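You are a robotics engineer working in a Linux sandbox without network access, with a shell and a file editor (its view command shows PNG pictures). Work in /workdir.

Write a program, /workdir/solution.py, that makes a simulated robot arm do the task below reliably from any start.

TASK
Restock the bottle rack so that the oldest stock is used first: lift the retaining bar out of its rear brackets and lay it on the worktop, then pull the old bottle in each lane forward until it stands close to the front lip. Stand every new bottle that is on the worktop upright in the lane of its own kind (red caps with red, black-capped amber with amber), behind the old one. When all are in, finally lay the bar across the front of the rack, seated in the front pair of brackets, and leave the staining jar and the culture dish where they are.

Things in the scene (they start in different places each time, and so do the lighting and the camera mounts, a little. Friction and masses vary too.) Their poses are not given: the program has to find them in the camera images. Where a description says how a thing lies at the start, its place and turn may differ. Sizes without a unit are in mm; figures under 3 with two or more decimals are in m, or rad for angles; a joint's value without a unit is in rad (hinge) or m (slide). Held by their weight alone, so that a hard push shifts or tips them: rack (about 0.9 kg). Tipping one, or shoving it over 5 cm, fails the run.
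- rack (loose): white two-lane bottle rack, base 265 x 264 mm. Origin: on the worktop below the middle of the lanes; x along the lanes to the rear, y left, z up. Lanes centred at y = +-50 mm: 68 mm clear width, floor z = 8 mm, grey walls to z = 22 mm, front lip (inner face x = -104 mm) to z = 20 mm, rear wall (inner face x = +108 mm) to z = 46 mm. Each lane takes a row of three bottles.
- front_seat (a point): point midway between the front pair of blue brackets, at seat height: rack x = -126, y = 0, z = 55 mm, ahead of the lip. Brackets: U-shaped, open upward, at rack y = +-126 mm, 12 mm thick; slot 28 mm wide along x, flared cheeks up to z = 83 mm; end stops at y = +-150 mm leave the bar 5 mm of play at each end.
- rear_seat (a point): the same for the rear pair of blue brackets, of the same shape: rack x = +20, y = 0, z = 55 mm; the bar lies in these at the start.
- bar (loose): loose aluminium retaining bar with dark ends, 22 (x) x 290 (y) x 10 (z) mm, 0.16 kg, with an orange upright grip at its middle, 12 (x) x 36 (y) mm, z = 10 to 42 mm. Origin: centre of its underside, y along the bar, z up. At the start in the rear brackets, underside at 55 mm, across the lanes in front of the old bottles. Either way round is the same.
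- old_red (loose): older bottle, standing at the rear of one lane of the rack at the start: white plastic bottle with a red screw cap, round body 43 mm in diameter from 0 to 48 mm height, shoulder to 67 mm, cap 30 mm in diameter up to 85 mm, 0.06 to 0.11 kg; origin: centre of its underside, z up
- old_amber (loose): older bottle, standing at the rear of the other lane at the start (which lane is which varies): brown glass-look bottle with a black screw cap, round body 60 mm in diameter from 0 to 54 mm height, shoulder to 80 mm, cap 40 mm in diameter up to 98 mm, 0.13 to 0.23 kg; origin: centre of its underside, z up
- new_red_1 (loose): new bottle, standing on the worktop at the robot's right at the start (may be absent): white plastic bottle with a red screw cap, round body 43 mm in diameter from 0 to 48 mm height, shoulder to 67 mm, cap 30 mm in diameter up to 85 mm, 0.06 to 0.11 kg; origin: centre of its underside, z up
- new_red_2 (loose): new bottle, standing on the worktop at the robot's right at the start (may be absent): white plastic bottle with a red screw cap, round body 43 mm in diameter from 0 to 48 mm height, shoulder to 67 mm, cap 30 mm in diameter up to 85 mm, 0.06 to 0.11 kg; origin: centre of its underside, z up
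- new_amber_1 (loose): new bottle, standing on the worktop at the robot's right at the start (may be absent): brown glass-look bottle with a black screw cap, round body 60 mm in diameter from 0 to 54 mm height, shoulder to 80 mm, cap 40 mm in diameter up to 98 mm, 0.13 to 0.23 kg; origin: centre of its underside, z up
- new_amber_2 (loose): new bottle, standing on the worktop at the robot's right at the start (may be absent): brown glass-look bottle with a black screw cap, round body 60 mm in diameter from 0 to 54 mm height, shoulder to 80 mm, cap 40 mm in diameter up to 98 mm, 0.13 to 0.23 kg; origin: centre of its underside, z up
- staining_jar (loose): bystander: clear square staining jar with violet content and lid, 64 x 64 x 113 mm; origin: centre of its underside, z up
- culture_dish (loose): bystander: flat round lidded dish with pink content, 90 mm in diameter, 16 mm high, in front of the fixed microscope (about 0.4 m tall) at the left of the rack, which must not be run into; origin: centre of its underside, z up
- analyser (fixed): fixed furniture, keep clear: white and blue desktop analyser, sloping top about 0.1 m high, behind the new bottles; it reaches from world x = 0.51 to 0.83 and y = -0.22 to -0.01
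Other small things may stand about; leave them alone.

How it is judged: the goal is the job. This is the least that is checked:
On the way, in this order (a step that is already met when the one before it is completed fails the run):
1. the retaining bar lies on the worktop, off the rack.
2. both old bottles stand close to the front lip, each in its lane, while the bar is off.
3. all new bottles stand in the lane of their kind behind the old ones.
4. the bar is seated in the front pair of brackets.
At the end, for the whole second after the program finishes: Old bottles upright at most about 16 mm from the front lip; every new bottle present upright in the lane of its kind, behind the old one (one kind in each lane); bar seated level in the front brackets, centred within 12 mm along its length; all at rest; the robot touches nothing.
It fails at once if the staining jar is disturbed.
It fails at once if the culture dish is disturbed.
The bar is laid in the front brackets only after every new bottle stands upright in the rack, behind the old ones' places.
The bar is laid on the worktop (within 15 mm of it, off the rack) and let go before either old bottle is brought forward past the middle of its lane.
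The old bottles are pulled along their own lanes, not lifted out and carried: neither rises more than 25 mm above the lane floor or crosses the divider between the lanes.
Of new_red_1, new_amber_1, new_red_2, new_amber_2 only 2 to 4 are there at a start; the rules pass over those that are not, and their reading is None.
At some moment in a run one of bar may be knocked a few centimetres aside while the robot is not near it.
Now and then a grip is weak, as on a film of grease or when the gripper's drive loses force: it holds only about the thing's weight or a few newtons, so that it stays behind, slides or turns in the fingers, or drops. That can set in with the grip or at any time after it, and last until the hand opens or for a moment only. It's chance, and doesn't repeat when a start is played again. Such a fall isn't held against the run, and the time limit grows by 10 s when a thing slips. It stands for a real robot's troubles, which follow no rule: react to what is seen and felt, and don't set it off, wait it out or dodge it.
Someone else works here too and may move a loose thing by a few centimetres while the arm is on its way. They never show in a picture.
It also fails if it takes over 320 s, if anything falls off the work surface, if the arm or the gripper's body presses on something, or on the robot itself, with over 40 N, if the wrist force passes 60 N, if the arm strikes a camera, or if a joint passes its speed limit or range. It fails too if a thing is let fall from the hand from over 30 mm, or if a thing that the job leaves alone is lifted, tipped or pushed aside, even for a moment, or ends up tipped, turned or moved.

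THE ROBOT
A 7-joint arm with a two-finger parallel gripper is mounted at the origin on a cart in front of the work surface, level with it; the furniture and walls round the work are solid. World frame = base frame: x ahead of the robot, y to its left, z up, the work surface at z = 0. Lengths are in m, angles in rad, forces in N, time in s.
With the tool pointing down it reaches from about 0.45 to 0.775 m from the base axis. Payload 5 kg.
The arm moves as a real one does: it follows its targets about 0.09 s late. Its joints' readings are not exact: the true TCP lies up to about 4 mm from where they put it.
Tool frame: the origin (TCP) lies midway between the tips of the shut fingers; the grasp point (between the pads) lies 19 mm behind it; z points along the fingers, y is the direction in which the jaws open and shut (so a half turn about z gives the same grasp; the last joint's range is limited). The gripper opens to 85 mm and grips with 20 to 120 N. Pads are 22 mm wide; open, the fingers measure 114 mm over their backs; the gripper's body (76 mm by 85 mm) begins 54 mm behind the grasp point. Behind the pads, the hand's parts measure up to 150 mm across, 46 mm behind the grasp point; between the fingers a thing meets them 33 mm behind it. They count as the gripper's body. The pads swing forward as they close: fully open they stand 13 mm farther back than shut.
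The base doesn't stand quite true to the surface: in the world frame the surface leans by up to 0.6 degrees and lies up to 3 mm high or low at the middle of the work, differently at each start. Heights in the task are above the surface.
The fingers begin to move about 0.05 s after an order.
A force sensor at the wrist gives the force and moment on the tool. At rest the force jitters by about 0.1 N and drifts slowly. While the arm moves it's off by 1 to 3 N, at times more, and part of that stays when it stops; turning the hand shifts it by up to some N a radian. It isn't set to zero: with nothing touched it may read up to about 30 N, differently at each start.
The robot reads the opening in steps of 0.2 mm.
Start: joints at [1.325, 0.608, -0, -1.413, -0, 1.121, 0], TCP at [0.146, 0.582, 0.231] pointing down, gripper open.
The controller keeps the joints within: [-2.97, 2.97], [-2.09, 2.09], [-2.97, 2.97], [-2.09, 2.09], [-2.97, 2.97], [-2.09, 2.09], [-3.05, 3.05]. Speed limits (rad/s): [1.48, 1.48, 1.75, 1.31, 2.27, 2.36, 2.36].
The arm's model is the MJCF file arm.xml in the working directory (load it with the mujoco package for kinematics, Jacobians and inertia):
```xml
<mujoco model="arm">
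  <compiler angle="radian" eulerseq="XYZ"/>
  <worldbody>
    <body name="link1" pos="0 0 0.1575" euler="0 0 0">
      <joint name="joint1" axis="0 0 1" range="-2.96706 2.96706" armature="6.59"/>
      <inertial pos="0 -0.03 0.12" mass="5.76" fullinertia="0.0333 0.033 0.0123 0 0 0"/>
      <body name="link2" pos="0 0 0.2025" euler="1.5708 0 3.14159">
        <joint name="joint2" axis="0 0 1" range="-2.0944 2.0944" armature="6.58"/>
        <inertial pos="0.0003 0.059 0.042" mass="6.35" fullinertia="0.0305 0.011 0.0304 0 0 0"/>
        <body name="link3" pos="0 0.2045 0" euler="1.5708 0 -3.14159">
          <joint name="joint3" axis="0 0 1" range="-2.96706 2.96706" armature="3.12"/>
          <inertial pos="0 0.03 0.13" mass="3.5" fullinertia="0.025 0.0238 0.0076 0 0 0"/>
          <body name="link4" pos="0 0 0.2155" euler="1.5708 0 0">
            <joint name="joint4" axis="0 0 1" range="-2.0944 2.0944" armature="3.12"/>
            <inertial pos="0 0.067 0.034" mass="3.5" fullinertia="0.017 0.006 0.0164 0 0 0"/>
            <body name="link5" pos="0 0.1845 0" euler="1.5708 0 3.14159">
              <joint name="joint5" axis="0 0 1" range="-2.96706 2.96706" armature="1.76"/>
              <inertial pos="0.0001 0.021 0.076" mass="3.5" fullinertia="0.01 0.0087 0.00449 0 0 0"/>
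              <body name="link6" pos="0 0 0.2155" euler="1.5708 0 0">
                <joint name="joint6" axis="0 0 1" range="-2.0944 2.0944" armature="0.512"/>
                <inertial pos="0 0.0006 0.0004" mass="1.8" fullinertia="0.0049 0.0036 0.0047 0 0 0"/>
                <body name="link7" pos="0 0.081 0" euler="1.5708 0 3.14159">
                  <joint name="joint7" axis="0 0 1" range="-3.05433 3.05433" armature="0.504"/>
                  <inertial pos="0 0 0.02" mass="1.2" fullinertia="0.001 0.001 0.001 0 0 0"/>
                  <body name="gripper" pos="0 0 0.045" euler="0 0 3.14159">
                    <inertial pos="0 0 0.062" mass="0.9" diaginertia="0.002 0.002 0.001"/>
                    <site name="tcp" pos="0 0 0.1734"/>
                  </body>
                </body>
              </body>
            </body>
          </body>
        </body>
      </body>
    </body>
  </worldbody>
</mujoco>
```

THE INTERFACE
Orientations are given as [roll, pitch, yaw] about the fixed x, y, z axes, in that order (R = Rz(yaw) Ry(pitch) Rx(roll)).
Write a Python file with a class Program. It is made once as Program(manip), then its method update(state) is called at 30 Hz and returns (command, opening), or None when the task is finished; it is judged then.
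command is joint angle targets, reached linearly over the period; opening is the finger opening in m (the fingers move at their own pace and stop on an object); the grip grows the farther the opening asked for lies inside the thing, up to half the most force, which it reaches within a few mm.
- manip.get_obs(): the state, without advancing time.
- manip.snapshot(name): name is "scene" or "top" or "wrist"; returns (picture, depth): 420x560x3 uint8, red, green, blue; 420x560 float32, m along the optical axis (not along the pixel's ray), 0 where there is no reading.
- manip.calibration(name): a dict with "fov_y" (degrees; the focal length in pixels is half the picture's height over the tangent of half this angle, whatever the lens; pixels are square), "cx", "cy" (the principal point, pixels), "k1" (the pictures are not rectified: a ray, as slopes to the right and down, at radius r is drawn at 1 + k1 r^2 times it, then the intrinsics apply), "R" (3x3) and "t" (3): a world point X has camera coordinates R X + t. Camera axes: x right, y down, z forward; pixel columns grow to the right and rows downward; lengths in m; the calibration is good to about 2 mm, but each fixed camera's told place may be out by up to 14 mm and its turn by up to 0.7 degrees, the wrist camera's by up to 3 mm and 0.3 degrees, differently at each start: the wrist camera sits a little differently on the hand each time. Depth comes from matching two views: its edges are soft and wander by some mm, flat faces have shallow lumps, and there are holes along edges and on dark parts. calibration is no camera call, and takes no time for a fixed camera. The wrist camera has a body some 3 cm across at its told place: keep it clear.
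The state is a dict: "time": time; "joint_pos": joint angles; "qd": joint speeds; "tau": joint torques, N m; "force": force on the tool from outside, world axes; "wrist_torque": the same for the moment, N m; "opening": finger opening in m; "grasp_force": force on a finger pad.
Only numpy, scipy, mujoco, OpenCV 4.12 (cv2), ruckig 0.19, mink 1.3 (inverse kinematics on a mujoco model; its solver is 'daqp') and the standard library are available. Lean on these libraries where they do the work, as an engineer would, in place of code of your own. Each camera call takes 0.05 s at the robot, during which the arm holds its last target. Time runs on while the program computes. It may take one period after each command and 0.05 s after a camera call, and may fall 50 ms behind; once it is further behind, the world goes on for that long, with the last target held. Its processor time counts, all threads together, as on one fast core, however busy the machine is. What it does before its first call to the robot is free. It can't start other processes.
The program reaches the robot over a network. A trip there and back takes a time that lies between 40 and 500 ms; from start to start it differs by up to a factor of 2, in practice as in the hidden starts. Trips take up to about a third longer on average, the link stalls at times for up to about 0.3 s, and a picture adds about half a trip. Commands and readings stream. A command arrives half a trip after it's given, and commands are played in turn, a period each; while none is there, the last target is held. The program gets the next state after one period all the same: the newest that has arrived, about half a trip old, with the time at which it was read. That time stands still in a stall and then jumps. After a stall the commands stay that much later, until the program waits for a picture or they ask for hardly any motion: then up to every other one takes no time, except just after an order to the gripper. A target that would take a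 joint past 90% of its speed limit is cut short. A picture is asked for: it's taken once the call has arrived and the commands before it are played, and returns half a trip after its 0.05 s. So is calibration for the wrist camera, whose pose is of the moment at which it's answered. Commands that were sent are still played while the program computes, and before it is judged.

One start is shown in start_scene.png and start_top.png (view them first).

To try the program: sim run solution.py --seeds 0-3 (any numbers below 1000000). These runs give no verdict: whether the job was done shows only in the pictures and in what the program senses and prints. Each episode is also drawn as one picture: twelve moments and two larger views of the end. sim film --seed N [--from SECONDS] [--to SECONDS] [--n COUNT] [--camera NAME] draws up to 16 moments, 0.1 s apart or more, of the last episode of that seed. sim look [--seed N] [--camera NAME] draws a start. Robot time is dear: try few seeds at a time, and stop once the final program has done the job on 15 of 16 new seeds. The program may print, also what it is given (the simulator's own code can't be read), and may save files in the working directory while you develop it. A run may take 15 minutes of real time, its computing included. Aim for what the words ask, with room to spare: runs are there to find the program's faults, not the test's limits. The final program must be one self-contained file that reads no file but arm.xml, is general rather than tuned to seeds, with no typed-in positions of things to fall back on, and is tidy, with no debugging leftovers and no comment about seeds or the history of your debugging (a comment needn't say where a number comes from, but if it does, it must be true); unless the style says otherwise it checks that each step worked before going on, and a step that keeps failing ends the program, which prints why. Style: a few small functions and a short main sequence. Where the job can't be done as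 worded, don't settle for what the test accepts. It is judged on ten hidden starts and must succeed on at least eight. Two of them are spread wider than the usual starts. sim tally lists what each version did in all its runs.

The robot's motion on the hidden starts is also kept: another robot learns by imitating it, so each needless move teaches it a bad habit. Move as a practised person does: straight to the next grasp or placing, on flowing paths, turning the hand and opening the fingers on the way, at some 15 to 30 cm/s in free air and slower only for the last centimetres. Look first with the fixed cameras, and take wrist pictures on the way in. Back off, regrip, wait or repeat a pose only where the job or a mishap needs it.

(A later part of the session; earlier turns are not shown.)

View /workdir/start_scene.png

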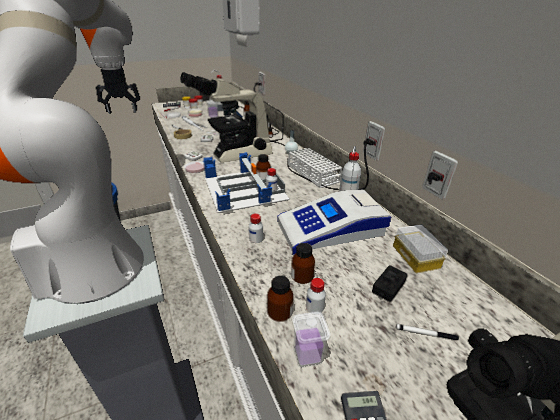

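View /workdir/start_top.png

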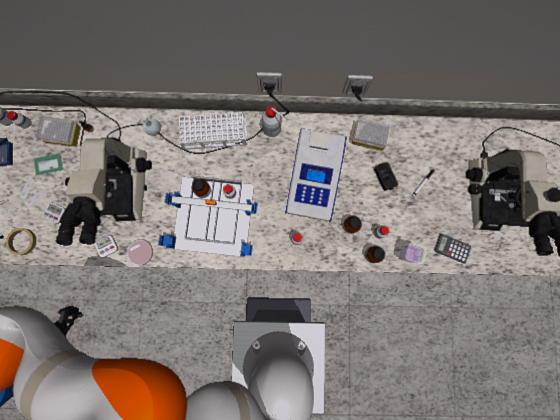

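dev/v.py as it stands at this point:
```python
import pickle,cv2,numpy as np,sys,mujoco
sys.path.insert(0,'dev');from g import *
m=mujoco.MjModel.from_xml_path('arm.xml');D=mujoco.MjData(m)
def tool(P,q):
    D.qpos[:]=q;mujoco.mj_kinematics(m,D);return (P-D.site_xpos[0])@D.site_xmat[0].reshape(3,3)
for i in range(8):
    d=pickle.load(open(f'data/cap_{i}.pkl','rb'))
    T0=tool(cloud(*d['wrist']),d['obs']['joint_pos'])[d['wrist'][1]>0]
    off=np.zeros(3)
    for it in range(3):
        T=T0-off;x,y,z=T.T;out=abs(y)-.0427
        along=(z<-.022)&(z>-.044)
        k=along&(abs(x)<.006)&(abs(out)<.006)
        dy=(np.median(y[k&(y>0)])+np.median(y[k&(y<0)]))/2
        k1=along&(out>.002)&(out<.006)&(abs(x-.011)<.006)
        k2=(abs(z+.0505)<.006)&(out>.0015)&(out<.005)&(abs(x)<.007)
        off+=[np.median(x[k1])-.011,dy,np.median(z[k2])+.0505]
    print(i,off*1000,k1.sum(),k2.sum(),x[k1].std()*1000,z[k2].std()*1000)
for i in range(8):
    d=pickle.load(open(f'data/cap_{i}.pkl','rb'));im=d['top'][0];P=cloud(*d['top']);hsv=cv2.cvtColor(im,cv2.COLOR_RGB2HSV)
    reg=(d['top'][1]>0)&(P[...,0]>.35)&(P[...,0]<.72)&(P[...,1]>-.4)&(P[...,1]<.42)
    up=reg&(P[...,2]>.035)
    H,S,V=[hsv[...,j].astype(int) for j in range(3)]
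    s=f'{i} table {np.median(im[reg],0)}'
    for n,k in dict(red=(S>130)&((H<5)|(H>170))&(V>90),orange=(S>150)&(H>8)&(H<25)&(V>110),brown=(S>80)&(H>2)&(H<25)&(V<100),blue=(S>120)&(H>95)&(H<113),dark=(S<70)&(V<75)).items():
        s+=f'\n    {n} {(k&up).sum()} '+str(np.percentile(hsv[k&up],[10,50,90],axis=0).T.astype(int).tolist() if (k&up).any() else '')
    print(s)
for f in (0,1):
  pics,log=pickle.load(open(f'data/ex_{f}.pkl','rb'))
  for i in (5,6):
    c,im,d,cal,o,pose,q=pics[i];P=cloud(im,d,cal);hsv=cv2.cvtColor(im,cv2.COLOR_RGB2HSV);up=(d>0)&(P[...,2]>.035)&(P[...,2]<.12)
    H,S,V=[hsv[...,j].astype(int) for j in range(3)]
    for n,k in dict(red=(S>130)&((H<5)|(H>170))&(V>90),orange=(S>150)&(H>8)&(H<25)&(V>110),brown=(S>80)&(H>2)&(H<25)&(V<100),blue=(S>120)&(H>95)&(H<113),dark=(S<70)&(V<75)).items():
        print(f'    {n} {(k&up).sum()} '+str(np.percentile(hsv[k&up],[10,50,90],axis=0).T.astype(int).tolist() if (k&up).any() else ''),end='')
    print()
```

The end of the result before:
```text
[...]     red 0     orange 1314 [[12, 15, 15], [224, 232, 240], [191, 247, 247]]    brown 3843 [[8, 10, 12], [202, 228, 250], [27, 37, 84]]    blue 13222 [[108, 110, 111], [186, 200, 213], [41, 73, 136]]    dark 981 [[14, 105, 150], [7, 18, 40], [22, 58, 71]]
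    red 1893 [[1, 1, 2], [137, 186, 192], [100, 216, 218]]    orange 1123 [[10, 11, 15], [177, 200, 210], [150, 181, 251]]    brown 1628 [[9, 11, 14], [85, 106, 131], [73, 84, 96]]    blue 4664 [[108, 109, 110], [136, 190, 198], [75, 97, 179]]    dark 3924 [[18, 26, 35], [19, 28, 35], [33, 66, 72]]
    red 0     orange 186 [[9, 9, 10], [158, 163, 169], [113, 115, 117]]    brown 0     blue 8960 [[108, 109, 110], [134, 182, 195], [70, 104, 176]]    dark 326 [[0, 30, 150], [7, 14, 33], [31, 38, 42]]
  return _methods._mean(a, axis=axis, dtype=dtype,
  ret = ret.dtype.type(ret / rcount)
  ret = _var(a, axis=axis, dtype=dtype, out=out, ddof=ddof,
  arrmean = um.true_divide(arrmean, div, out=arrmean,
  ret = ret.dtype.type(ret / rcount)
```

```bash
cd /workdir; cat > solution.py <<'E'
"""Restock the bottle rack, oldest stock first.

The top camera gives the layout; a wrist picture above each grasp and placing gives the exact
place. The hand points down, with its jaws across the lanes and its camera to the rear.
Steps are generators that yield one set of joint targets per control period.
Lengths are in m; a "height" is measured from the worktop as the picture at hand shows it.
"""
from collections import namedtuple

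import cv2
import mink
import mujoco
import numpy as np
import ruckig
from scipy import ndimage, optimize
from scipy.spatial import cKDTree
from scipy.spatial.transform import Rotation

Kind = namedtuple("Kind", "name radius cap_radius height")
Bottle = namedtuple("Bottle", "kind top")       # top: centre of the cap's upper face
Bar = namedtuple("Bar", "origin yaw tilt")
Leg = namedtuple("Leg", "pose speed blend")     # the next leg sets in `blend` before this one ends

RED = Kind("red", 0.0215, 0.015, 0.085)
AMBER = Kind("amber", 0.030, 0.020, 0.098)
LANE_Y, LANE_FLOOR, LIP_X = 0.050, 0.008, -0.104
FRONT_SEAT, REAR_SEAT = np.array([-0.126, 0, 0.055]), np.array([0.020, 0, 0.055])
BAR_HALF, BAR_TOP, GRIP_TOP, GRIP_WIDTH = np.array([0.011, 0.145]), 0.010, 0.042, 0.036
# Parts of the rack as boxes: centre x, y, z and half sizes.
WALL_TOPS = np.array([[0, y, 0.021, 0.106, 0, 0.004] for y in (-0.086, -0.014, 0.014, 0.086)]
                     + [[-0.106, 0, 0.019, 0, 0.086, 0.004], [0.111, 0, 0.045, 0, 0.090, 0.004]])
BRACKETS = np.array([[seat[0], y, 0.065, 0.020, 0.020, 0.025]
                     for seat in (FRONT_SEAT, REAR_SEAT) for y in (-0.141, 0.141)])
RACK_BASE = np.array([[-0.014, 0, 0, 0.133, 0.132, 0.010]])

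PERIOD = 1 / 30
JOINT_SPEED = 0.75 * np.array([1.48, 1.48, 1.75, 1.31, 2.27, 2.36, 2.36])
FAST, MEDIUM, SLOW = 0.30, 0.15, 0.04           # m/s
NEAR_REACH, FAR_REACH = 0.45, 0.775
HOVER = 0.155                                   # height of the empty hand on its way
CARRY = 0.125                                   # height of a carried thing's underside
CAP_DEPTH, GRIP_DEPTH = 0.014, 0.026            # how far the finger tips reach down a thing
PLAY, SQUEEZE = 0.026, 0.008                    # opening beyond and inside a thing's width
SET_DOWN_GAP = 0.0015
BUMP_FORCE = 15.0
TRIES = 4
UP = np.array([0.0, 0.0, 1.0])


class Mishap(Exception):
    """A step did not work and may be tried again."""


class GiveUp(Exception):
    """The job cannot be finished."""


# ---------------------------------------------------------------- geometry

def turn(yaw, pitch=0.0):
    return Rotation.from_euler("ZY", [yaw, pitch]).as_matrix()


def hand_rotation(yaw, pitch):
    return turn(yaw, pitch) * [1, -1, -1]


def hand_pose(position, yaw, pitch=0.0):
    return np.array([*position, yaw, pitch])


def to_world(frame, points):
    """Points given in a planar frame (x, y, yaw), in world axes; heights stay as they are."""
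    return np.asarray(points) @ turn(frame[2]).T + [frame[0], frame[1], 0]


def to_local(frame, points):
    return (np.asarray(points) - [frame[0], frame[1], 0]) @ turn(frame[2])


def box_distance(points, boxes):
    """Distance from each point to the nearest of the boxes."""
    outside = np.maximum(np.abs(points[..., None, :] - boxes[:, :3]) - boxes[:, 3:], 0)
    return np.sqrt((outside ** 2).sum(-1).min(-1))


def gap(a, b):
    """Horizontal distance."""
    return np.linalg.norm(np.asarray(a)[..., :2] - np.asarray(b)[..., :2], axis=-1)


def thin(points, count):
    return points[::max(1, len(points) // count)]


def fit_plane(points):
    """Coefficients (a, b, c) of z = a x + b y + c."""
    return np.linalg.lstsq(np.c_[points[:, :2], np.ones(len(points))], points[:, 2], rcond=None)[0]


def outline(points):
    """Centre, short side and long side of the points' footprint."""
    xy = points[:, :2].astype(np.float32)
    centre, sides, _ = cv2.minAreaRect(xy)
    return np.array(centre), min(sides), max(sides)


# ---------------------------------------------------------------- seeing

def pixel_rays(calibration, shape):
    focal = shape[0] / 2 / np.tan(np.radians(calibration["fov_y"]) / 2)
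    matrix = np.array([[focal, 0, calibration["cx"]], [0, focal, calibration["cy"]], [0, 0, 1]])
    pixels = np.indices(shape, np.float32)[::-1].reshape(2, -1).T.reshape(-1, 1, 2)
    slopes = cv2.undistortPoints(pixels, matrix, np.array([calibration["k1"], 0, 0, 0]))
    return np.dstack([slopes.reshape(*shape, 2), np.ones(shape, np.float32)])


class View:
    """A picture as points (x, y, height above the worktop) with their colours."""

    def __init__(self, picture, world, seen, rack, noise):
        self.noise, self.seen = noise, seen
        self.hue, self.saturation, self.value = cv2.split(cv2.cvtColor(picture, cv2.COLOR_RGB2HSV))
        low = thin(world[seen & (np.abs(world[..., 2]) < 0.04)], 3000)
        if rack is not None:
            low = low[box_distance(to_local(rack, low) * [1, 1, 0], RACK_BASE) > 0.01]
        self.plane = np.array([0, 0, np.median(low[:, 2])])
        for band in (0.010, 0.005, 0.003, 0.003):
            self.plane = fit_plane(low[np.abs(low[:, 2] - self.surface(low)) < band])
        self.height = (world[..., 2] - self.surface(world)).astype(np.float32)
        self.points = np.dstack([world[..., :2], self.height])
        self.light = np.median(self.value[seen & (np.abs(self.height) < 0.003)])

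    def surface(self, points):
        return points[..., 0] * self.plane[0] + points[..., 1] * self.plane[1] + self.plane[2]

    def world(self, point):
        """The world position of a point given by x, y and height."""
        return point + UP * self.surface(point)

    def coloured(self, hue, spread, saturation):
        return self.seen & ((self.hue.astype(int) - hue + spread) % 180 <= 2 * spread) & (
            self.saturation > saturation)

    def dark(self, share):
        return self.seen & (self.value < share * self.light)

    def between(self, low, high):
        return self.seen & (self.height > low) & (self.height < high)

    def solid(self):
        """Pixels that do not lie on the smeared edge between a thing and its background."""
        step = cv2.morphologyEx(cv2.medianBlur(self.height, 3), cv2.MORPH_GRADIENT, np.ones((3, 3)))
        return self.seen & (step < 0.008 * self.noise / 0.003)

    def blobs(self, mask, least):
        """The points of each connected patch of the mask."""
        closed = cv2.morphologyEx(mask.astype(np.uint8), cv2.MORPH_CLOSE, np.ones((3, 3)))
        labels, _ = ndimage.label(closed)
        for label, box in enumerate(ndimage.find_objects(labels), 1):
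            inside = (labels[box] == label) & mask[box]
            if inside.sum() >= least:
                yield self.points[box][inside]

    def top_face(self, blob):
        """The blob's highest points, and their height."""
        face = blob[np.abs(blob[:, 2] - np.percentile(blob[:, 2], 80)) < self.noise]
        return face, np.median(face[:, 2])


def bracket_points(view):
    return view.points[view.coloured(108, 7, 100) & view.between(0.045, 0.095)]


def wall_points(view):
    height = cv2.medianBlur(np.where(view.seen, view.height, 0), 3)
    ridge = cv2.morphologyEx(height, cv2.MORPH_TOPHAT, np.ones((13, 13))) > 0.007
    crest = height > cv2.dilate(height, np.ones((5, 5))) - 0.003
    level = view.between(0.016, 0.026) | view.between(0.040, 0.050)
    return view.points[ridge & crest & level & (view.saturation < 70)]


def search_rack(parts, guess, reach, swing):
    """The grid pose near the guess at which the (points, boxes) pairs overlap most."""
    cell = 0.004
    half, steps = int(0.18 / cell), int(reach / cell)
    grid = np.dstack([*np.mgrid[-half:half + 1, -half:half + 1] * cell, np.zeros((2 * half + 1,) * 2)])
    templates = [np.exp(-(box_distance(grid, boxes * [1, 1, 0, 1, 1, 1]) / 0.005) ** 2).astype(np.float32)
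                 for _, boxes in parts]
    edges = (np.arange(-half - steps, half + steps + 2) - 0.5) * cell
    best = (-1, None)
    for yaw in guess[2] + np.arange(-swing, swing + 0.01, 0.035):
        frame, score = (*guess[:2], yaw), 0
        for (points, _), template in zip(parts, templates):
            filled = np.histogram2d(*to_local(frame, points)[:, :2].T, bins=[edges, edges])[0] > 0
            score = score + cv2.matchTemplate(filled.astype(np.float32), template, cv2.TM_CCORR)
        shift = (np.array(np.unravel_index(score.argmax(), score.shape)) - steps) * cell
        if score.max() > best[0]:
            best = (score.max(), np.array([*to_world(frame, [*shift, 0])[:2], yaw]))
    return best[1]


def locate_rack(view):
    """The rack's rough frame, from its four brackets in a picture of the whole worktop."""
    points = bracket_points(view)
    rack = search_rack([(points, BRACKETS)], [0.6, 0, 0], 0.5, 0.6)
    local = to_local(rack, points)
    if sum((box_distance(local, box[None]) < 0.003).sum() > 15 for box in BRACKETS) < 3:
        raise GiveUp("the rack is not to be seen")
    return rack


def refine_rack(view, guess):
    """The rack's exact frame, from the tops of its walls in a wrist picture."""
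    walls = thin(wall_points(view), 1000)
    rack = search_rack([(thin(bracket_points(view), 2000), BRACKETS), (walls, WALL_TOPS)], guess, 0.05, 0.14)
    walls = walls[box_distance(to_local(rack, walls), WALL_TOPS) < 0.007]
    if len(walls) < 100:
        raise Mishap("the rack is not where it was")
    return optimize.least_squares(lambda frame: box_distance(to_local(frame, walls), WALL_TOPS),
                                  rack, loss="cauchy", f_scale=0.002, x_scale=[1, 1, 8], ftol=1e-4).x


def cap_colour(view, kind):
    return view.coloured(0, 5, 110) & ~view.dark(0.3) if kind is RED else view.dark(0.6)


def find_bottles(view):
    """All upright bottles, known by the colour, size and height of their caps."""
    bottles = []
    for kind in (RED, AMBER):
        low, high = kind.height - 1.5 * view.noise, kind.height + LANE_FLOOR + 1.5 * view.noise
        for blob in view.blobs(cap_colour(view, kind) & view.between(low, high), 15):
            face, height = view.top_face(blob)
            centre, short, long = outline(face)
            if max(abs(short - 2 * kind.cap_radius), abs(long - 2 * kind.cap_radius)) < 0.004 + 0.8 * view.noise:
                bottles.append(Bottle(kind, np.array([*centre, height])))
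    return bottles


def nearest(bottles, kind, point, within):
    near = [b for b in bottles if b.kind is kind and gap(b.top, point) < within]
    return min(near, key=lambda b: gap(b.top, point), default=None)


def find_bar(view, rack):
    """The bar, known by its orange grip and the long flat strip below that; None if unseen."""
    angles = rack[2] + np.radians(np.arange(-90, 90, 2))
    for blob in view.blobs(view.coloured(15, 8, 140) & ~view.dark(0.42) & view.between(0.02, 0.22), 15):
        face, height = view.top_face(blob)
        centre, _, long = outline(face)
        if abs(long - GRIP_WIDTH) > 0.004 + view.noise:
            continue
        level = height - GRIP_TOP + BAR_TOP
        strip = view.points[view.between(level - view.noise - 0.001, level + view.noise + 0.001)]
        strip = strip[gap(strip, centre) < BAR_HALF[1]]
        strip = thin(strip[box_distance(to_local(rack, strip), RACK_BASE) > 0.004], 1500)
        if len(strip) < 50:
            continue
        across = np.abs((strip[:, :2] - centre) @ [np.cos(angles), np.sin(angles)])
        best = (across < BAR_HALF[0]).sum(0).argmax()
        strip = strip[across[:, best] < BAR_HALF[0] + 0.004]
        vx, vy, x, y = cv2.fitLine(strip[:, :2].astype(np.float32), cv2.DIST_L2, 0, 1e-4, 1e-4).ravel()
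        along = (strip[:, :2] - centre) @ [vx, vy]
        if np.ptp(along) > 0.1:
            yaw = (np.arctan2(-vx, vy) - rack[2] + np.pi / 2) % np.pi + rack[2] - np.pi / 2
            middle = np.array([x, y]) + np.array([vx, vy]) * ((centre - [x, y]) @ [vx, vy])
            return Bar(np.array([*middle, height - GRIP_TOP]), yaw, np.polyfit(along, strip[:, 2], 1)[0])
    return None


# ---------------------------------------------------------------- planning

def finger_room(obstacles, tip, yaw, opening):
    """Least sideways distance from the open fingers and their links to the obstacle points."""
    half = opening / 2
    hand = np.array([[0, 0, 0.020, 0.011, half + 0.014, 0.025], [0, 0, 0.140, 0.020, half + 0.034, 0.097]])
    return box_distance(to_local((*tip[:2], yaw), obstacles) - UP * tip[2], hand).min(initial=1.0)


def grasp_yaw(view, bottle, preferred):
    """The yaw nearest the preferred one at which the fingers clear the bottle's neighbours."""
    tip = bottle.top - UP * CAP_DEPTH
    points = view.points[view.solid() & view.between(tip[2] - 0.01, 0.14)]
    distance = gap(points, tip)
    obstacles = thin(points[(distance > bottle.kind.radius + 0.006) & (distance < 0.1)], 600)
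    opening = 2 * bottle.kind.cap_radius + PLAY
    turns = np.radians(np.arange(-90, 91, 10))
    room = np.array([finger_room(obstacles, tip, preferred + t, opening) for t in turns])
    return preferred + turns[np.argmax(np.minimum(room, 0.018) - 0.002 * np.abs(turns))]


def parking_place(top, shift, wrist, rack):
    """The nearest reachable frame on bare worktop with room round the bar and the hand.

    The wrist view counts where it reaches; elsewhere the top view does, moved by `shift`."""
    cell, size = 0.005, 400

    def cells(points):
        return tuple(np.clip(points[..., :2] / cell + size / 2, 0, size - 1).astype(int).T)

    heights = np.full((size, size), np.nan)
    for view, offset in ((top, shift), (wrist, 0)):
        uneven = np.abs(cv2.medianBlur(view.height, 3))
        uneven[view.dark(0.25)] += 0.01
        use = view.solid()
        index = cells(view.points[use][:, :2] + offset)
        heights[index] = 0
        np.maximum.at(heights, index, uneven[use])
    heights = heights[tuple(ndimage.distance_transform_edt(np.isnan(heights), return_indices=True)[1])]
    room = ndimage.distance_transform_edt(heights < 0.006) * cell
    hand_room = ndimage.distance_transform_edt(heights < 0.12) * cell

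    start = to_world(rack, REAR_SEAT)
    spots = np.argwhere((room > 0.02) & (hand_room > 0.10)) * cell + (0.5 - size / 2) * cell
    reach = np.linalg.norm(spots, axis=1)
    spots = spots[(reach > NEAR_REACH) & (reach < FAR_REACH - 0.01) & (gap(spots, start) < 0.7)]
    best = (np.inf, None)
    for swing in np.radians([0, -5, 5, -10, 10, -20, 20, -45, 45, -70, 70, -90, 90]):
        axis = turn(rack[2] + swing)[:2, 1]
        line = spots[:, None] + np.linspace(-BAR_HALF[1], BAR_HALF[1], 25)[:, None] * axis
        free = room[cells(line)].min(0) - BAR_HALF[0]
        cost = gap(spots, start) + 0.15 * abs(swing) + 15 * np.maximum(0.035 - free, 0) + 10 * (free < 0.008)
        if len(spots) and cost.min() < best[0]:
            best = (cost.min(), np.array([*spots[cost.argmin()], rack[2] + swing]))
    if best[0] > 10:
        raise GiveUp("there is no room for the bar on the worktop")
    return best[1]


def lane_slot(kind, index):
    """Rack x of a lane's first, second or third bottle."""
    return LIP_X + 0.005 + kind.radius + index * (2 * kind.radius + 0.008)


# ---------------------------------------------------------------- the robot

def progress(length, speed):
    """A smooth rest-to-rest ruckig profile over the length."""
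    request, profile = ruckig.InputParameter(1), ruckig.Trajectory(1)
    request.current_position, request.target_position = [0.0], [length]
    request.max_velocity, request.max_acceleration, request.max_jerk = [speed], [0.9], [6.0]
    ruckig.Ruckig(1).calculate(request, profile)
    return profile


class Robot:
    """Arm, gripper and cameras. A pose is the TCP's x, y, z, yaw and pitch about the jaw axis."""

    def __init__(self, manip):
        self.manip = manip
        model = mujoco.MjModel.from_xml_path("arm.xml")
        model.jnt_range[3, 1] = -0.3            # never stretch the elbow straight
        self.config, self.reading = mink.Configuration(model), mink.Configuration(model)
        # At the ends of the reach the hand gives way by pitching, which keeps the jaws level.
        self.reach = mink.FrameTask("tcp", "site", 1.0, [0.3, 0.01, 0.3])
        self.elbow_up = mink.PostureTask(model, [0, 0, 0.01, 0, 0, 0, 0])
        self.elbow_up.set_target(np.zeros(7))
        self.limits = [mink.ConfigurationLimit(model, min_distance_from_limits=0.02)]
        self.state = manip.get_obs()
        self.config.update(self.state["joint_pos"])
        position, rotation = self.tool()
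        self.pose = hand_pose(position, np.arctan2(rotation[1, 0], rotation[0, 0]))
        self.opening, self.held_width = 0.085, None
        self.top_camera = manip.calibration("top")
        self.mount_wrist_camera()

    def tool(self):
        """Position and rotation of the TCP according to the joint readings."""
        self.reading.update(self.state["joint_pos"])
        tcp = self.reading.get_transform_frame_to_world("tcp", "site")
        return tcp.translation(), tcp.rotation().as_matrix()

    def mount_wrist_camera(self):
        """Find the camera's pose on the hand, corrected by where it sees the open pads."""
        camera = self.manip.calibration("wrist")
        _, depth = self.manip.snapshot("wrist")
        position, rotation = self.tool()
        self.wrist_rays = (pixel_rays(camera, depth.shape) @ camera["R"] @ rotation).astype(np.float32)
        self.wrist_place = (-camera["t"] @ camera["R"] - position) @ rotation
        hand = (self.wrist_rays * depth[..., None])[(depth > 0) & (depth < 0.2)]
        for _ in range(2):
            x, y, z = (hand + self.wrist_place).T
            outward, on_pad = np.abs(y) - self.state["opening"] / 2, np.abs(z + 0.033) < 0.010
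            faces = on_pad & (np.abs(x) < 0.006) & (np.abs(outward) < 0.006)
            sides = on_pad & (np.abs(x - 0.011) < 0.006) & (np.abs(outward - 0.004) < 0.002)
            groups = x[sides], y[faces & (y > 0)], y[faces & (y < 0)]
            if min(map(len, groups)) > 20:
                side, left, right = map(np.median, groups)
                self.wrist_place -= [side - 0.011, (left + right) / 2, 0]

    def look_from_top(self, rack):
        picture, depth = self.manip.snapshot("top")
        nearby = cv2.erode(np.where(depth > 0, depth, np.inf), np.ones((5, 5)))
        depth = np.where(depth > 0, depth, np.where(np.isfinite(nearby), nearby, 0))
        camera = self.top_camera
        world = (pixel_rays(camera, depth.shape) * depth[..., None] - camera["t"]) @ camera["R"]
        return View(picture, world, depth > 0, rack, noise=0.012)

    def look_from_wrist(self, rack):
        """A wrist view without the hand, but with what is between the pads."""
        picture, depth = self.manip.snapshot("wrist")
        self.state = self.manip.get_obs()
        local = self.wrist_rays * depth[..., None] + self.wrist_place.astype(np.float32)
        x, y, z = np.moveaxis(local, -1, 0)
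        between_pads = (np.abs(y) < self.state["opening"] / 2 - 0.001) & (z > -0.036)
        hand = (z < 0.002) & (np.abs(x) < 0.03) & (np.abs(y) < 0.08) & ~between_pads
        position, rotation = self.tool()
        world = local @ rotation.T.astype(np.float32) + position.astype(np.float32)
        return View(picture, world, (depth > 0) & ~hand, rack, noise=0.003)

    def solve(self, pose):
        rotation = mink.SO3.from_matrix(hand_rotation(*pose[3:]))
        self.reach.set_target(mink.SE3.from_rotation_and_translation(rotation, pose[:3]))
        for _ in range(2):
            step = mink.solve_ik(self.config, [self.reach, self.elbow_up], 1.0, "daqp", 1e-7, limits=self.limits)
            self.config.integrate_inplace(step, 1.0)
        self.pose = pose
        return self.config.q

    def move(self, *legs, guard=True):
        """Follow straight legs that flow into one another; stop at a bump or a lost load."""
        start, plan, begin = self.pose, [], 0.0
        for origin, leg in zip([start] + [leg.pose for leg in legs], legs):
            change = leg.pose - origin
            length = max(np.linalg.norm(change[:3]), 0.2 * np.linalg.norm(change[3:]), 1e-5)
            profile = progress(length, leg.speed)
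            plan.append((begin, profile, change / length))
            times = np.arange(0, profile.duration, 0.01)
            begin += next((t for t in times if profile.at_time(t)[0][0] >= length - leg.blend), profile.duration)
        end = max(begin + profile.duration for begin, profile, _ in plan)
        time, pace, calm = 0.0, 1.0, self.state["force"]
        while time < end:
            time += pace * PERIOD
            before = self.config.q
            joints = self.solve(start + sum(
                direction * profile.at_time(np.clip(time - begin, 0, profile.duration))[0][0]
                for begin, profile, direction in plan))
            strain = np.max(np.abs(joints - before) / (JOINT_SPEED * PERIOD))
            pace = min(1.0, pace + 0.05, pace / max(strain, 1e-6))
            yield joints
            self.check_hold()
            if guard and np.linalg.norm(self.state["force"] - calm) > BUMP_FORCE:
                raise Mishap("the hand bumped into something")

    def check_hold(self):
        if self.held_width and self.state["opening"] < self.held_width - SQUEEZE / 2:
            self.held_width = None
            raise Mishap("the load slipped out of the fingers")

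    def work_fingers(self, opening, done):
        self.opening, deadline = opening, self.state["time"] + 2.0
        while not done() and self.state["time"] < deadline:
            yield self.config.q

    def grip(self, width):
        def closed():
            return self.state["grasp_force"] > 15 or self.state["opening"] < width - 0.7 * SQUEEZE
        yield from self.work_fingers(width - SQUEEZE, closed)
        if abs(self.state["opening"] - width) > SQUEEZE / 2:
            raise Mishap("the fingers did not close on the thing")
        self.held_width = width

    def release(self):
        """Open the fingers; done as soon as they are off the thing."""
        width, self.held_width = self.opening + SQUEEZE, None
        yield from self.work_fingers(width + PLAY, lambda: self.state["opening"] > width + 0.002)

    def travel(self, goal, level):
        """Rise to the level, if lower, and go to the goal pose in one movement."""
        rise = max(level - self.pose[2], 0)
        lifted = self.pose + [0, 0, rise, 0, 0]
        yield from self.move(Leg(lifted, FAST, 0.03), Leg(goal, FAST, 0))

    def descend(self, goal):
        """Line up over the goal while sinking, and cover the last centimetre slowly."""
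        over = np.array([*goal[:2], self.pose[2], *goal[3:]])
        yield from self.move(Leg(over, MEDIUM, 0.012), Leg(goal + [0, 0, 0.010, 0, 0], FAST, 0.004),
                             Leg(goal, SLOW, 0))


# ---------------------------------------------------------------- the job

class Program:
    def __init__(self, manip):
        self.robot = Robot(manip)
        self.script = self.main()

    def update(self, state):
        self.robot.state = state
        try:
            joints = next(self.script, None)
        except GiveUp as reason:
            print(f"Stopped: {reason}.")
            return None
        return None if joints is None else (joints, self.robot.opening)

    def main(self):
        self.survey()
        yield from self.approach_rack()
        yield from self.attempt(self.park_bar)
        for kind in sorted(self.lanes, key=self.lanes.get, reverse=True):
            yield from self.attempt(self.pull_old, kind)
        while self.waiting:
            yield from self.attempt(self.stock_next)
        yield from self.attempt(self.seat_bar)
        yield from self.rise()
        print("The rack is restocked.")

    def attempt(self, step, *arguments):
        for _ in range(TRIES):
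            try:
                return (yield from step(*arguments))
            except Mishap as mishap:
                print(f"{self.robot.state['time']:.1f} s, {step.__name__}: {mishap}.")
                if not self.robot.held_width:
                    self.robot.opening = max(self.robot.opening, 0.066)
                yield from self.rise()
        raise GiveUp(f"{step.__name__} failed {TRIES} times")

    def rise(self):
        pose = self.robot.pose
        yield from self.robot.move(Leg(pose + [0, 0, max(HOVER - pose[2], 0), 0, 0], FAST, 0), guard=False)

    def look(self, at_rack=False):
        view = self.robot.look_from_wrist(self.rack)
        if at_rack:
            self.rack = refine_rack(view, self.rack)
        return view

    def survey(self):
        """Find the rack, its old bottles and the new ones in the top camera."""
        self.top = self.robot.look_from_top(None)
        self.rack = locate_rack(self.top)
        self.top_rack, self.top_shift = self.rack, np.zeros(2)
        self.bar = Bar(to_world(self.rack, REAR_SEAT), self.rack[2], 0.0)
        self.parking, self.lanes, self.old, self.stocked = None, {}, {}, {RED: 0, AMBER: 0}
        self.list_waiting()

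    def list_waiting(self):
        """The new bottles on the worktop in the top view, the nearest to the rack first."""
        bottles = [b for b in find_bottles(self.top) if np.linalg.norm(b.top[:2]) < FAR_REACH
                   and to_local(self.top_rack, b.top)[1] < -0.13]
        self.waiting = sorted(bottles, key=lambda b: gap(b.top, self.top_rack))

    def approach_rack(self):
        """Swing in close to the base, clear of the microscope, and look at the rack from above."""
        robot = self.robot
        goal = hand_pose(self.bar.origin * [1, 1, 0] + UP * (HOVER + 0.015), self.rack[2])
        via = (robot.pose + goal) / 2
        via[:2] *= NEAR_REACH / np.linalg.norm(via[:2])
        robot.opening = GRIP_WIDTH + PLAY
        yield from robot.move(Leg(via, FAST, 0.07), Leg(goal, FAST, 0))

    def take_stock(self, view):
        """Note which lane is which, where the bar can lie, and the top camera's error."""
        for kind in (RED, AMBER):
            old = nearest(find_bottles(view), kind, to_world(self.rack, [0.08, 0, 0]), 0.1)
            if old is None:
                raise Mishap(f"the old {kind.name} bottle is not to be seen")
            self.old[kind] = old
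            self.lanes[kind] = LANE_Y * np.sign(to_local(self.rack, old.top)[1])
        self.top_shift = self.rack[:2] - self.top_rack[:2]
        self.parking = parking_place(self.top, self.top_shift, view, self.rack)

    def pick_bar(self):
        robot = self.robot
        robot.opening = GRIP_WIDTH + PLAY
        if gap(robot.pose, self.bar.origin) > 0.01:
            yield from robot.travel(hand_pose([*self.bar.origin[:2], HOVER], self.bar.yaw), HOVER)
        view = self.look(at_rack=self.parking is None)
        if self.parking is None:
            self.take_stock(view)
        self.bar = self.see_bar(view)
        yield from robot.descend(hand_pose(view.world(self.bar.origin) + UP * (GRIP_TOP - GRIP_DEPTH), self.bar.yaw))
        yield from robot.grip(GRIP_WIDTH)

    def see_bar(self, view):
        bar = find_bar(view, self.rack)
        if bar is None:
            raise Mishap("the bar is not to be seen")
        return bar

    def lay_bar(self, place, at_rack):
        """Carry the bar to place(), an origin and a yaw, lay it down there and check that."""
        robot = self.robot
        origin, yaw = place()
        level = CARRY + GRIP_TOP - GRIP_DEPTH
        yield from robot.travel(hand_pose([*origin[:2], level], yaw), level)
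        view = self.look(at_rack)
        robot.check_hold()
        held, (origin, yaw) = self.see_bar(view), place()
        reach = turn(yaw - held.yaw) @ (view.world(held.origin) - robot.pose[:3])
        goal = view.world(origin) + UP * SET_DOWN_GAP - reach
        yield from robot.descend(hand_pose(goal, robot.pose[3] + yaw - held.yaw))
        yield from robot.release()
        self.bar = self.see_bar(self.look())
        if abs(self.bar.origin[2] - origin[2]) > 0.004 or gap(self.bar.origin, origin) > 0.008 or abs(self.bar.tilt) > 0.02:
            raise Mishap("the bar does not lie where it should")

    def park_bar(self):
        if not self.robot.held_width:
            yield from self.pick_bar()
        yield from self.lay_bar(lambda: (to_world(self.parking, [0, 0, 0]), self.parking[2]), at_rack=False)

    def seat_bar(self):
        if not self.robot.held_width:
            yield from self.pick_bar()
        yield from self.lay_bar(lambda: (to_world(self.rack, FRONT_SEAT), self.rack[2]), at_rack=True)

    def pick_bottle(self, kind, near, yaw, at_rack):
        """Grip by its cap the bottle that stands at or near the given point."""
        robot = self.robot
        robot.opening = 2 * kind.cap_radius + PLAY
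        yield from robot.travel(hand_pose([*near[:2], HOVER], yaw), HOVER)
        view = self.look(at_rack)
        bottle = nearest(find_bottles(view), kind, near, 0.15)
        if bottle is None:
            raise Mishap(f"the {kind.name} bottle is not to be seen")
        yaw = self.rack[2] if at_rack else grasp_yaw(view, bottle, yaw)
        yield from robot.descend(hand_pose(view.world(bottle.top) - UP * CAP_DEPTH, yaw))
        yield from robot.grip(2 * kind.cap_radius)
        return view, bottle

    def slot(self, kind):
        """Where the underside of the lane's next bottle belongs."""
        return to_world(self.rack, [lane_slot(kind, self.stocked[kind]), self.lanes[kind], LANE_FLOOR])

    def let_go(self, kind):
        """Release the bottle and check that it stands in its slot."""
        yield from self.robot.release()
        bottle = nearest(find_bottles(self.look()), kind, self.slot(kind), 0.008)
        if bottle is None or abs(bottle.top[2] - kind.height - LANE_FLOOR) > 0.004:
            raise Mishap(f"the {kind.name} bottle does not stand in its place")
        self.stocked[kind] += 1

    def pull_old(self, kind):
        """Ease the old bottle just off the floor, so as not to drag the rack, and draw it forward."""
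        robot = self.robot
        view, self.old[kind] = yield from self.pick_bottle(kind, self.old[kind].top, self.rack[2], at_rack=True)
        shift = view.world(self.slot(kind)) - view.world(self.old[kind].top * [1, 1, 0] + UP * LANE_FLOOR)
        goal = hand_pose(robot.pose[:3] + shift + UP * SET_DOWN_GAP, self.rack[2])
        ease = np.array([0, 0, 0.003, 0, 0])
        yield from robot.move(Leg(robot.pose + ease, SLOW, 0.002), Leg(goal + ease, MEDIUM, 0.01), Leg(goal, SLOW, 0))
        yield from self.let_go(kind)

    def stock_next(self):
        robot, bottle = self.robot, self.waiting[0]
        kind = bottle.kind
        if not robot.held_width:
            yaw = grasp_yaw(self.top, bottle, self.rack[2])
            yield from self.pick_bottle(kind, bottle.top[:2] + self.top_shift, yaw, at_rack=False)
        level = CARRY + kind.height - CAP_DEPTH
        yield from robot.travel(hand_pose([*self.slot(kind)[:2], level], self.rack[2]), level)
        view = self.look(at_rack=True)
        robot.check_hold()
        base, pitch = self.held_bottle(view, kind)
        goal = view.world(self.slot(kind)) + UP * SET_DOWN_GAP - hand_rotation(self.rack[2], pitch) @ base
        yield from robot.descend(hand_pose(goal, self.rack[2], pitch))
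        yield from self.let_go(kind)
        self.waiting.pop(0)

    def held_bottle(self, view, kind):
        """The held bottle's underside in the tool frame, and the hand pitch that stands it upright."""
        position, rotation = self.robot.tool()
        points = view.points[cap_colour(view, kind) & view.between(CARRY, 0.3)]
        cap = (points + UP * view.surface(points)[:, None] - position) @ rotation
        cap = cap[(np.abs(cap[:, 0]) < 0.035) & (np.abs(cap[:, 1]) < kind.cap_radius - 0.003) & (cap[:, 2] < 0.01)]
        core = cap[np.abs(cap[:, 0]) < kind.cap_radius / 2]
        if len(core) < 50:
            raise Mishap("the bottle is not to be seen in the hand")
        plane = fit_plane(core)
        for band in (0.003, 0.0015, 0.0015):
            face = cap[np.abs(cap[:, :2] @ plane[:2] + plane[2] - cap[:, 2]) < band]
            plane = fit_plane(face[np.abs(face[:, 0] - np.median(face[:, 0])) < 0.7 * kind.cap_radius])
        x = np.percentile(face[:, 0], [1, 99]).mean()
        lean = np.arctan(plane[0]) if abs(plane[0]) > 0.05 else 0.0
        top = np.array([x, 0, plane[0] * x + plane[2]])
        return top + kind.height * np.array([-np.sin(lean), 0, np.cos(lean)]), -lean
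E
cat > dev/t0.py <<'E'
import sys,pickle,time,numpy as np
sys.path.insert(0,'.');import solution as S
np.set_printoptions(precision=4,suppress=True,linewidth=170)
class M:
    def __init__(s,d): s.d=d
    def get_obs(s): return s.d['obs']
    def snapshot(s,c): return s.d[c][:2]
    def calibration(s,c): return s.d[c][2]
for i in range(8):
    d=pickle.load(open(f'data/cap_{i}.pkl','rb'));t=time.time();p=S.Program(M(d));t1=time.time();p.survey()
    print(i,p.rack,p.robot.wrist_place,round(t1-t,3),round(time.time()-t1,3),p.top.light)
    print('   ',[(b.kind.name,b.top) for b in S.find_bottles(p.top)])
    print('   ',[(b.kind.name,round(S.grasp_yaw(p.top,b,0),2)) for b in p.waiting],S.find_bar(p.top,p.rack))
for f in (0,1):
    pics,log=pickle.load(open(f'data/ex_{f}.pkl','rb'))
    d={'top':pics[0][1:4],'wrist':pics[1][1:4],'obs':pics[1][4]};p=S.Program(M(d));p.survey();print(p.rack)
    for i in (2,5,6,7,8):
        d['wrist']=pics[i][1:4];d['obs']=pics[i][4];t=time.time();v=p.look();t1=time.time()
        if i<7: p.rack=S.refine_rack(v,p.rack)
        t2=time.time();B=S.find_bottles(v);t3=time.time();bar=S.find_bar(v,p.rack);t4=time.time()
        print(i,p.rack,v.plane,v.light,np.diff([t,t1,t2,t3,t4]));print('   ',[(b.kind.name,b.top) for b in B],bar and (S.to_local(p.rack,bar.origin),bar.yaw,bar.tilt))
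        if i==5: t=time.time();p.take_stock(v);print('park',p.parking,time.time()-t)
E
OMP_NUM_THREADS=1 python dev/t0.py
```

```text
0 [ 0.546   0.2666 -0.145 ] [ 0.0763  0.0117 -0.143 ] 0.298 0.539 156.0
    [('red', array([0.8667, 0.9589, 0.0811])), ('red', array([0.612 , 0.2056, 0.0907])), ('red', array([ 0.467 , -0.2214,  0.082 ])), ('red', array([ 0.4087, -0.1648,  0.0813])), ('amber', array([0.6984, 0.4897, 0.0862])), ('amber', array([ 0.6769, -0.6787,  0.0858])), ('amber', array([0.6272, 0.302 , 0.1069]))]
    [('red', np.float64(0.0)), ('red', np.float64(0.0))] Bar(origin=array([0.5679, 0.2666, 0.0496]), yaw=np.float64(-0.14845962822437286), tilt=np.float64(-0.0005823214671980788))
1 [0.529 0.285 0.135] [ 0.0759  0.0147 -0.143 ] 0.154 0.347 157.0
    [('red', array([0.8404, 0.9782, 0.0817])), ('red', array([0.5977, 0.3408, 0.0895])), ('red', array([0.4811, 0.0446, 0.0828])), ('red', array([ 0.4609, -0.4064,  0.0832])), ('amber', array([ 0.6693, -0.6574,  0.086 ])), ('amber', array([0.6777, 0.5067, 0.0875])), ('amber', array([0.6071, 0.2457, 0.1026])), ('amber', array([ 0.4589, -0.2872,  0.0947])), ('amber', array([ 0.4127, -0.0936,  0.0949]))]
    [('red', np.float64(0.0)), ('amber', np.float64(0.0)), ('amber', np.float64(0.0)), ('red', np.float64(0.0))] Bar(origin=array([0.5485, 0.2858, 0.0501]), yaw=np.float64(0.13860264618928042), tilt=np.float64(-0.0022072062383826333))
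2 [ 0.5371  0.1961 -0.11  ] [ 0.0769  0.0124 -0.143 ] 0.452 0.346 165.0
    [('red', array([0.8618, 0.9638, 0.0829])), ('red', array([0.6054, 0.1369, 0.0872])), ('red', array([ 0.458 , -0.2511,  0.0853])), ('red', array([ 0.4602, -0.1279,  0.0807])), ('amber', array([ 0.6917, -0.6802,  0.0851])), ('amber', array([0.6955, 0.4928, 0.0879])), ('amber', array([0.6103, 0.2372, 0.1041])), ('amber', array([ 0.4672, -0.0407,  0.097 ]))]
    [('amber', np.float64(0.0)), ('red', np.float64(0.52)), ('red', np.float64(0.0))] Bar(origin=array([0.5572, 0.1965, 0.0502]), yaw=np.float64(-0.11747308075428009), tilt=np.float64(0.0023720263291541477))
3 [0.532  0.2661 0.03  ] [ 0.0748  0.0126 -0.143 ] 0.107 0.301 157.0
    [('red', array([0.8493, 0.958 , 0.0783])), ('red', array([0.5993, 0.2178, 0.0896])), ('red', array([ 0.4079, -0.2264,  0.0823])), ('amber', array([ 0.681 , -0.6875,  0.0874])), ('amber', array([0.6829, 0.4752, 0.0857])), ('amber', array([0.6041, 0.3154, 0.1035])), ('amber', array([ 0.4984, -0.274 ,  0.0965])), ('amber', array([ 0.3802, -0.3378,  0.096 ]))]
    [('red', np.float64(0.0)), ('amber', np.float64(0.0)), ('amber', np.float64(0.0))] Bar(origin=array([0.5475, 0.2641, 0.0503]), yaw=np.float64(0.008826883631297022), tilt=np.float64(-0.004534643364551162))
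4 [ 0.6011  0.1737 -0.145 ] [ 0.0741  0.0127 -0.143 ] 0.174 0.417 183.0
    [('red', array([0.8484, 0.965 , 0.0814])), ('red', array([0.6805, 0.2122, 0.0903])), ('red', array([ 0.4085, -0.2208,  0.0821])), ('amber', array([ 0.6677, -0.6783,  0.0872])), ('amber', array([0.6651, 0.1135, 0.104 ])), ('amber', array([0.6755, 0.4862, 0.0867])), ('amber', array([ 0.4184, -0.1118,  0.0976]))]
    [('amber', np.float64(0.0)), ('red', np.float64(0.0))] Bar(origin=array([0.6196, 0.1714, 0.0469]), yaw=np.float64(-0.14595110714435577), tilt=np.float64(-0.008995820387687222))
5 [ 0.5914  0.2052 -0.075 ] [ 0.0728  0.0121 -0.143 ] 0.124 0.344 181.0
    [('red', array([0.8601, 0.9646, 0.0824])), ('red', array([0.6551, 0.1499, 0.0902])), ('red', array([ 0.4973, -0.2306,  0.0798])), ('amber', array([0.6871, 0.4854, 0.0889])), ('amber', array([0.6613, 0.2482, 0.1051])), ('amber', array([ 0.4435, -0.1378,  0.096 ]))]
    [('amber', np.float64(0.0)), ('red', np.float64(0.0))] Bar(origin=array([0.6055, 0.2022, 0.0489]), yaw=np.float64(-0.05529661849141121), tilt=np.float64(0.009493603326574005))
6 [ 0.525   0.2084 -0.005 ] [ 0.0746  0.0117 -0.143 ] 0.179 0.303 153.0
    [('red', array([0.8431, 0.9647, 0.0803])), ('red', array([0.5925, 0.1519, 0.091 ])), ('red', array([ 0.4187, -0.1705,  0.0826])), ('amber', array([0.6829, 0.486 , 0.0849])), ('amber', array([ 0.6827, -0.6768,  0.0872])), ('amber', array([0.5986, 0.2512, 0.1045])), ('amber', array([ 0.4545, -0.0311,  0.0953])), ('amber', array([ 0.4422, -0.3231,  0.0942]))]
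    [('amber', np.float64(0.0)), ('red', np.float64(0.0)), ('amber', np.float64(0.0))] Bar(origin=array([0.5468, 0.2075, 0.0492]), yaw=np.float64(-0.037051036953926086), tilt=np.float64(0.002755186495923624))
7 [ 0.5371  0.1772 -0.075 ] [ 0.0749  0.0136 -0.143 ] 0.206 0.324 147.0
    [('red', array([0.6123, 0.2226, 0.0908])), ('red', array([ 0.4682, -0.198 ,  0.082 ])), ('amber', array([0.6843, 0.4937, 0.0898])), ('amber', array([0.6029, 0.1218, 0.1039])), ('amber', array([ 0.4269, -0.1298,  0.097 ])), ('amber', array([ 0.4092, -0.3493,  0.0959]))]
    [('amber', np.float64(0.0)), ('red', np.float64(-0.17)), ('amber', np.float64(0.0))] Bar(origin=array([0.5557, 0.1811, 0.047 ]), yaw=np.float64(-0.10395177453756332), tilt=np.float64(0.001317028177599956))
[ 0.5371  0.1961 -0.11  ]
2 [ 0.5224  0.1954 -0.1206] [-0.0048  0.0049  0.0023] 204.0 [0.0261 0.1307 0.0094 0.0105]
    [('red', array([0.5895, 0.1377, 0.0929])), ('amber', array([0.5993, 0.2339, 0.1058])), ('amber', array([ 0.4563, -0.041 ,  0.0975]))] (array([0.0219, 0.0014, 0.0547]), np.float64(-0.12114507704973221), np.float64(-0.00018179516012262518))
5 [ 0.5226  0.1958 -0.1184] [-0.0047  0.0052  0.0017] 205.0 [0.0277 0.1283 0.0089 0.0107]
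    [('red', array([0.5897, 0.138 , 0.0928])), ('amber', array([0.5992, 0.2352, 0.1058]))] (array([0.0221, 0.0015, 0.0548]), np.float64(-0.11917825788259506), np.float64(-0.0001269536992142809))
park [ 0.6825  0.2025 -0.1184] 0.1838974952697754
6 [ 0.5213  0.1956 -0.1176] [-0.0041  0.0033  0.0013] 194.0 [0.0281 0.1439 0.0083 0.0122]
    [] (array([0.0195, 0.0015, 0.0546]), np.float64(-0.10627241432666779), np.float64(0.0005517034426931736))
7 [ 0.5213  0.1956 -0.1176] [-0.0037  0.0074  0.0007] 183.0 [0.0258 0.     0.0119 0.0049]
    [('red', array([ 0.4656, -0.14  ,  0.0847])), ('red', array([ 0.4474, -0.2538,  0.0847])), ('amber', array([ 0.4557, -0.0416,  0.0978]))] None
8 [ 0.5213  0.1956 -0.1176] [-0.0021  0.0089  0.0004] 206.0 [0.0292 0.     0.0101 0.006 ]
    [('red', array([ 0.4658, -0.1394,  0.0847])), ('red', array([ 0.4487, -0.2546,  0.0848]))] None
[0.529 0.285 0.135]
2 [0.5346 0.269  0.1399] [-0.0161  0.0003  0.0087] 220.0 [0.0324 0.1345 0.0118 0.0097]
    [('red', array([0.6013, 0.3264, 0.0928])), ('red', array([0.4913, 0.0306, 0.0847])), ('amber', array([0.6131, 0.23  , 0.1059]))] (array([ 0.0213, -0.0004,  0.0548]), np.float64(0.13881865342194666), np.float64(-0.0003023873707044833))
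5 [0.5351 0.269  0.1412] [-0.0158  0.0008  0.0079] 221.0 [0.0311 0.119  0.0113 0.0107]
    [('red', array([0.6017, 0.3279, 0.0928])), ('amber', array([0.6135, 0.23  , 0.1059]))] (array([ 0.0213, -0.0008,  0.0548]), np.float64(0.14118972619111148), np.float64(-0.00022629311547672166))
park [0.7025 0.2675 0.1412] 0.20934128761291504
6 [0.5339 0.2694 0.143 ] [-0.0154 -0.001   0.0076] 216.0 [0.0307 0.1232 0.0095 0.0066]
    [] None
7 [0.5339 0.2694 0.143 ] [-0.0147  0.0034  0.0079] 229.0 [0.0287 0.     0.0115 0.0065]
    [('red', array([0.4897, 0.0298, 0.0848])), ('amber', array([ 0.4193, -0.1069,  0.0978]))] None
8 [0.5339 0.2694 0.143 ] [-0.0138  0.005   0.0085] 232.0 [0.0301 0.     0.0116 0.0061]
    [('red', array([ 0.4713, -0.4192,  0.0847])), ('amber', array([ 0.4702, -0.3023,  0.0979])), ('amber', array([ 0.4187, -0.1063,  0.0978]))] None
/workdir/solution.py:130: RuntimeWarning: overflow encountered in cast
  self.height = (world[..., 2] - self.surface(world)).astype(np.float32)
```

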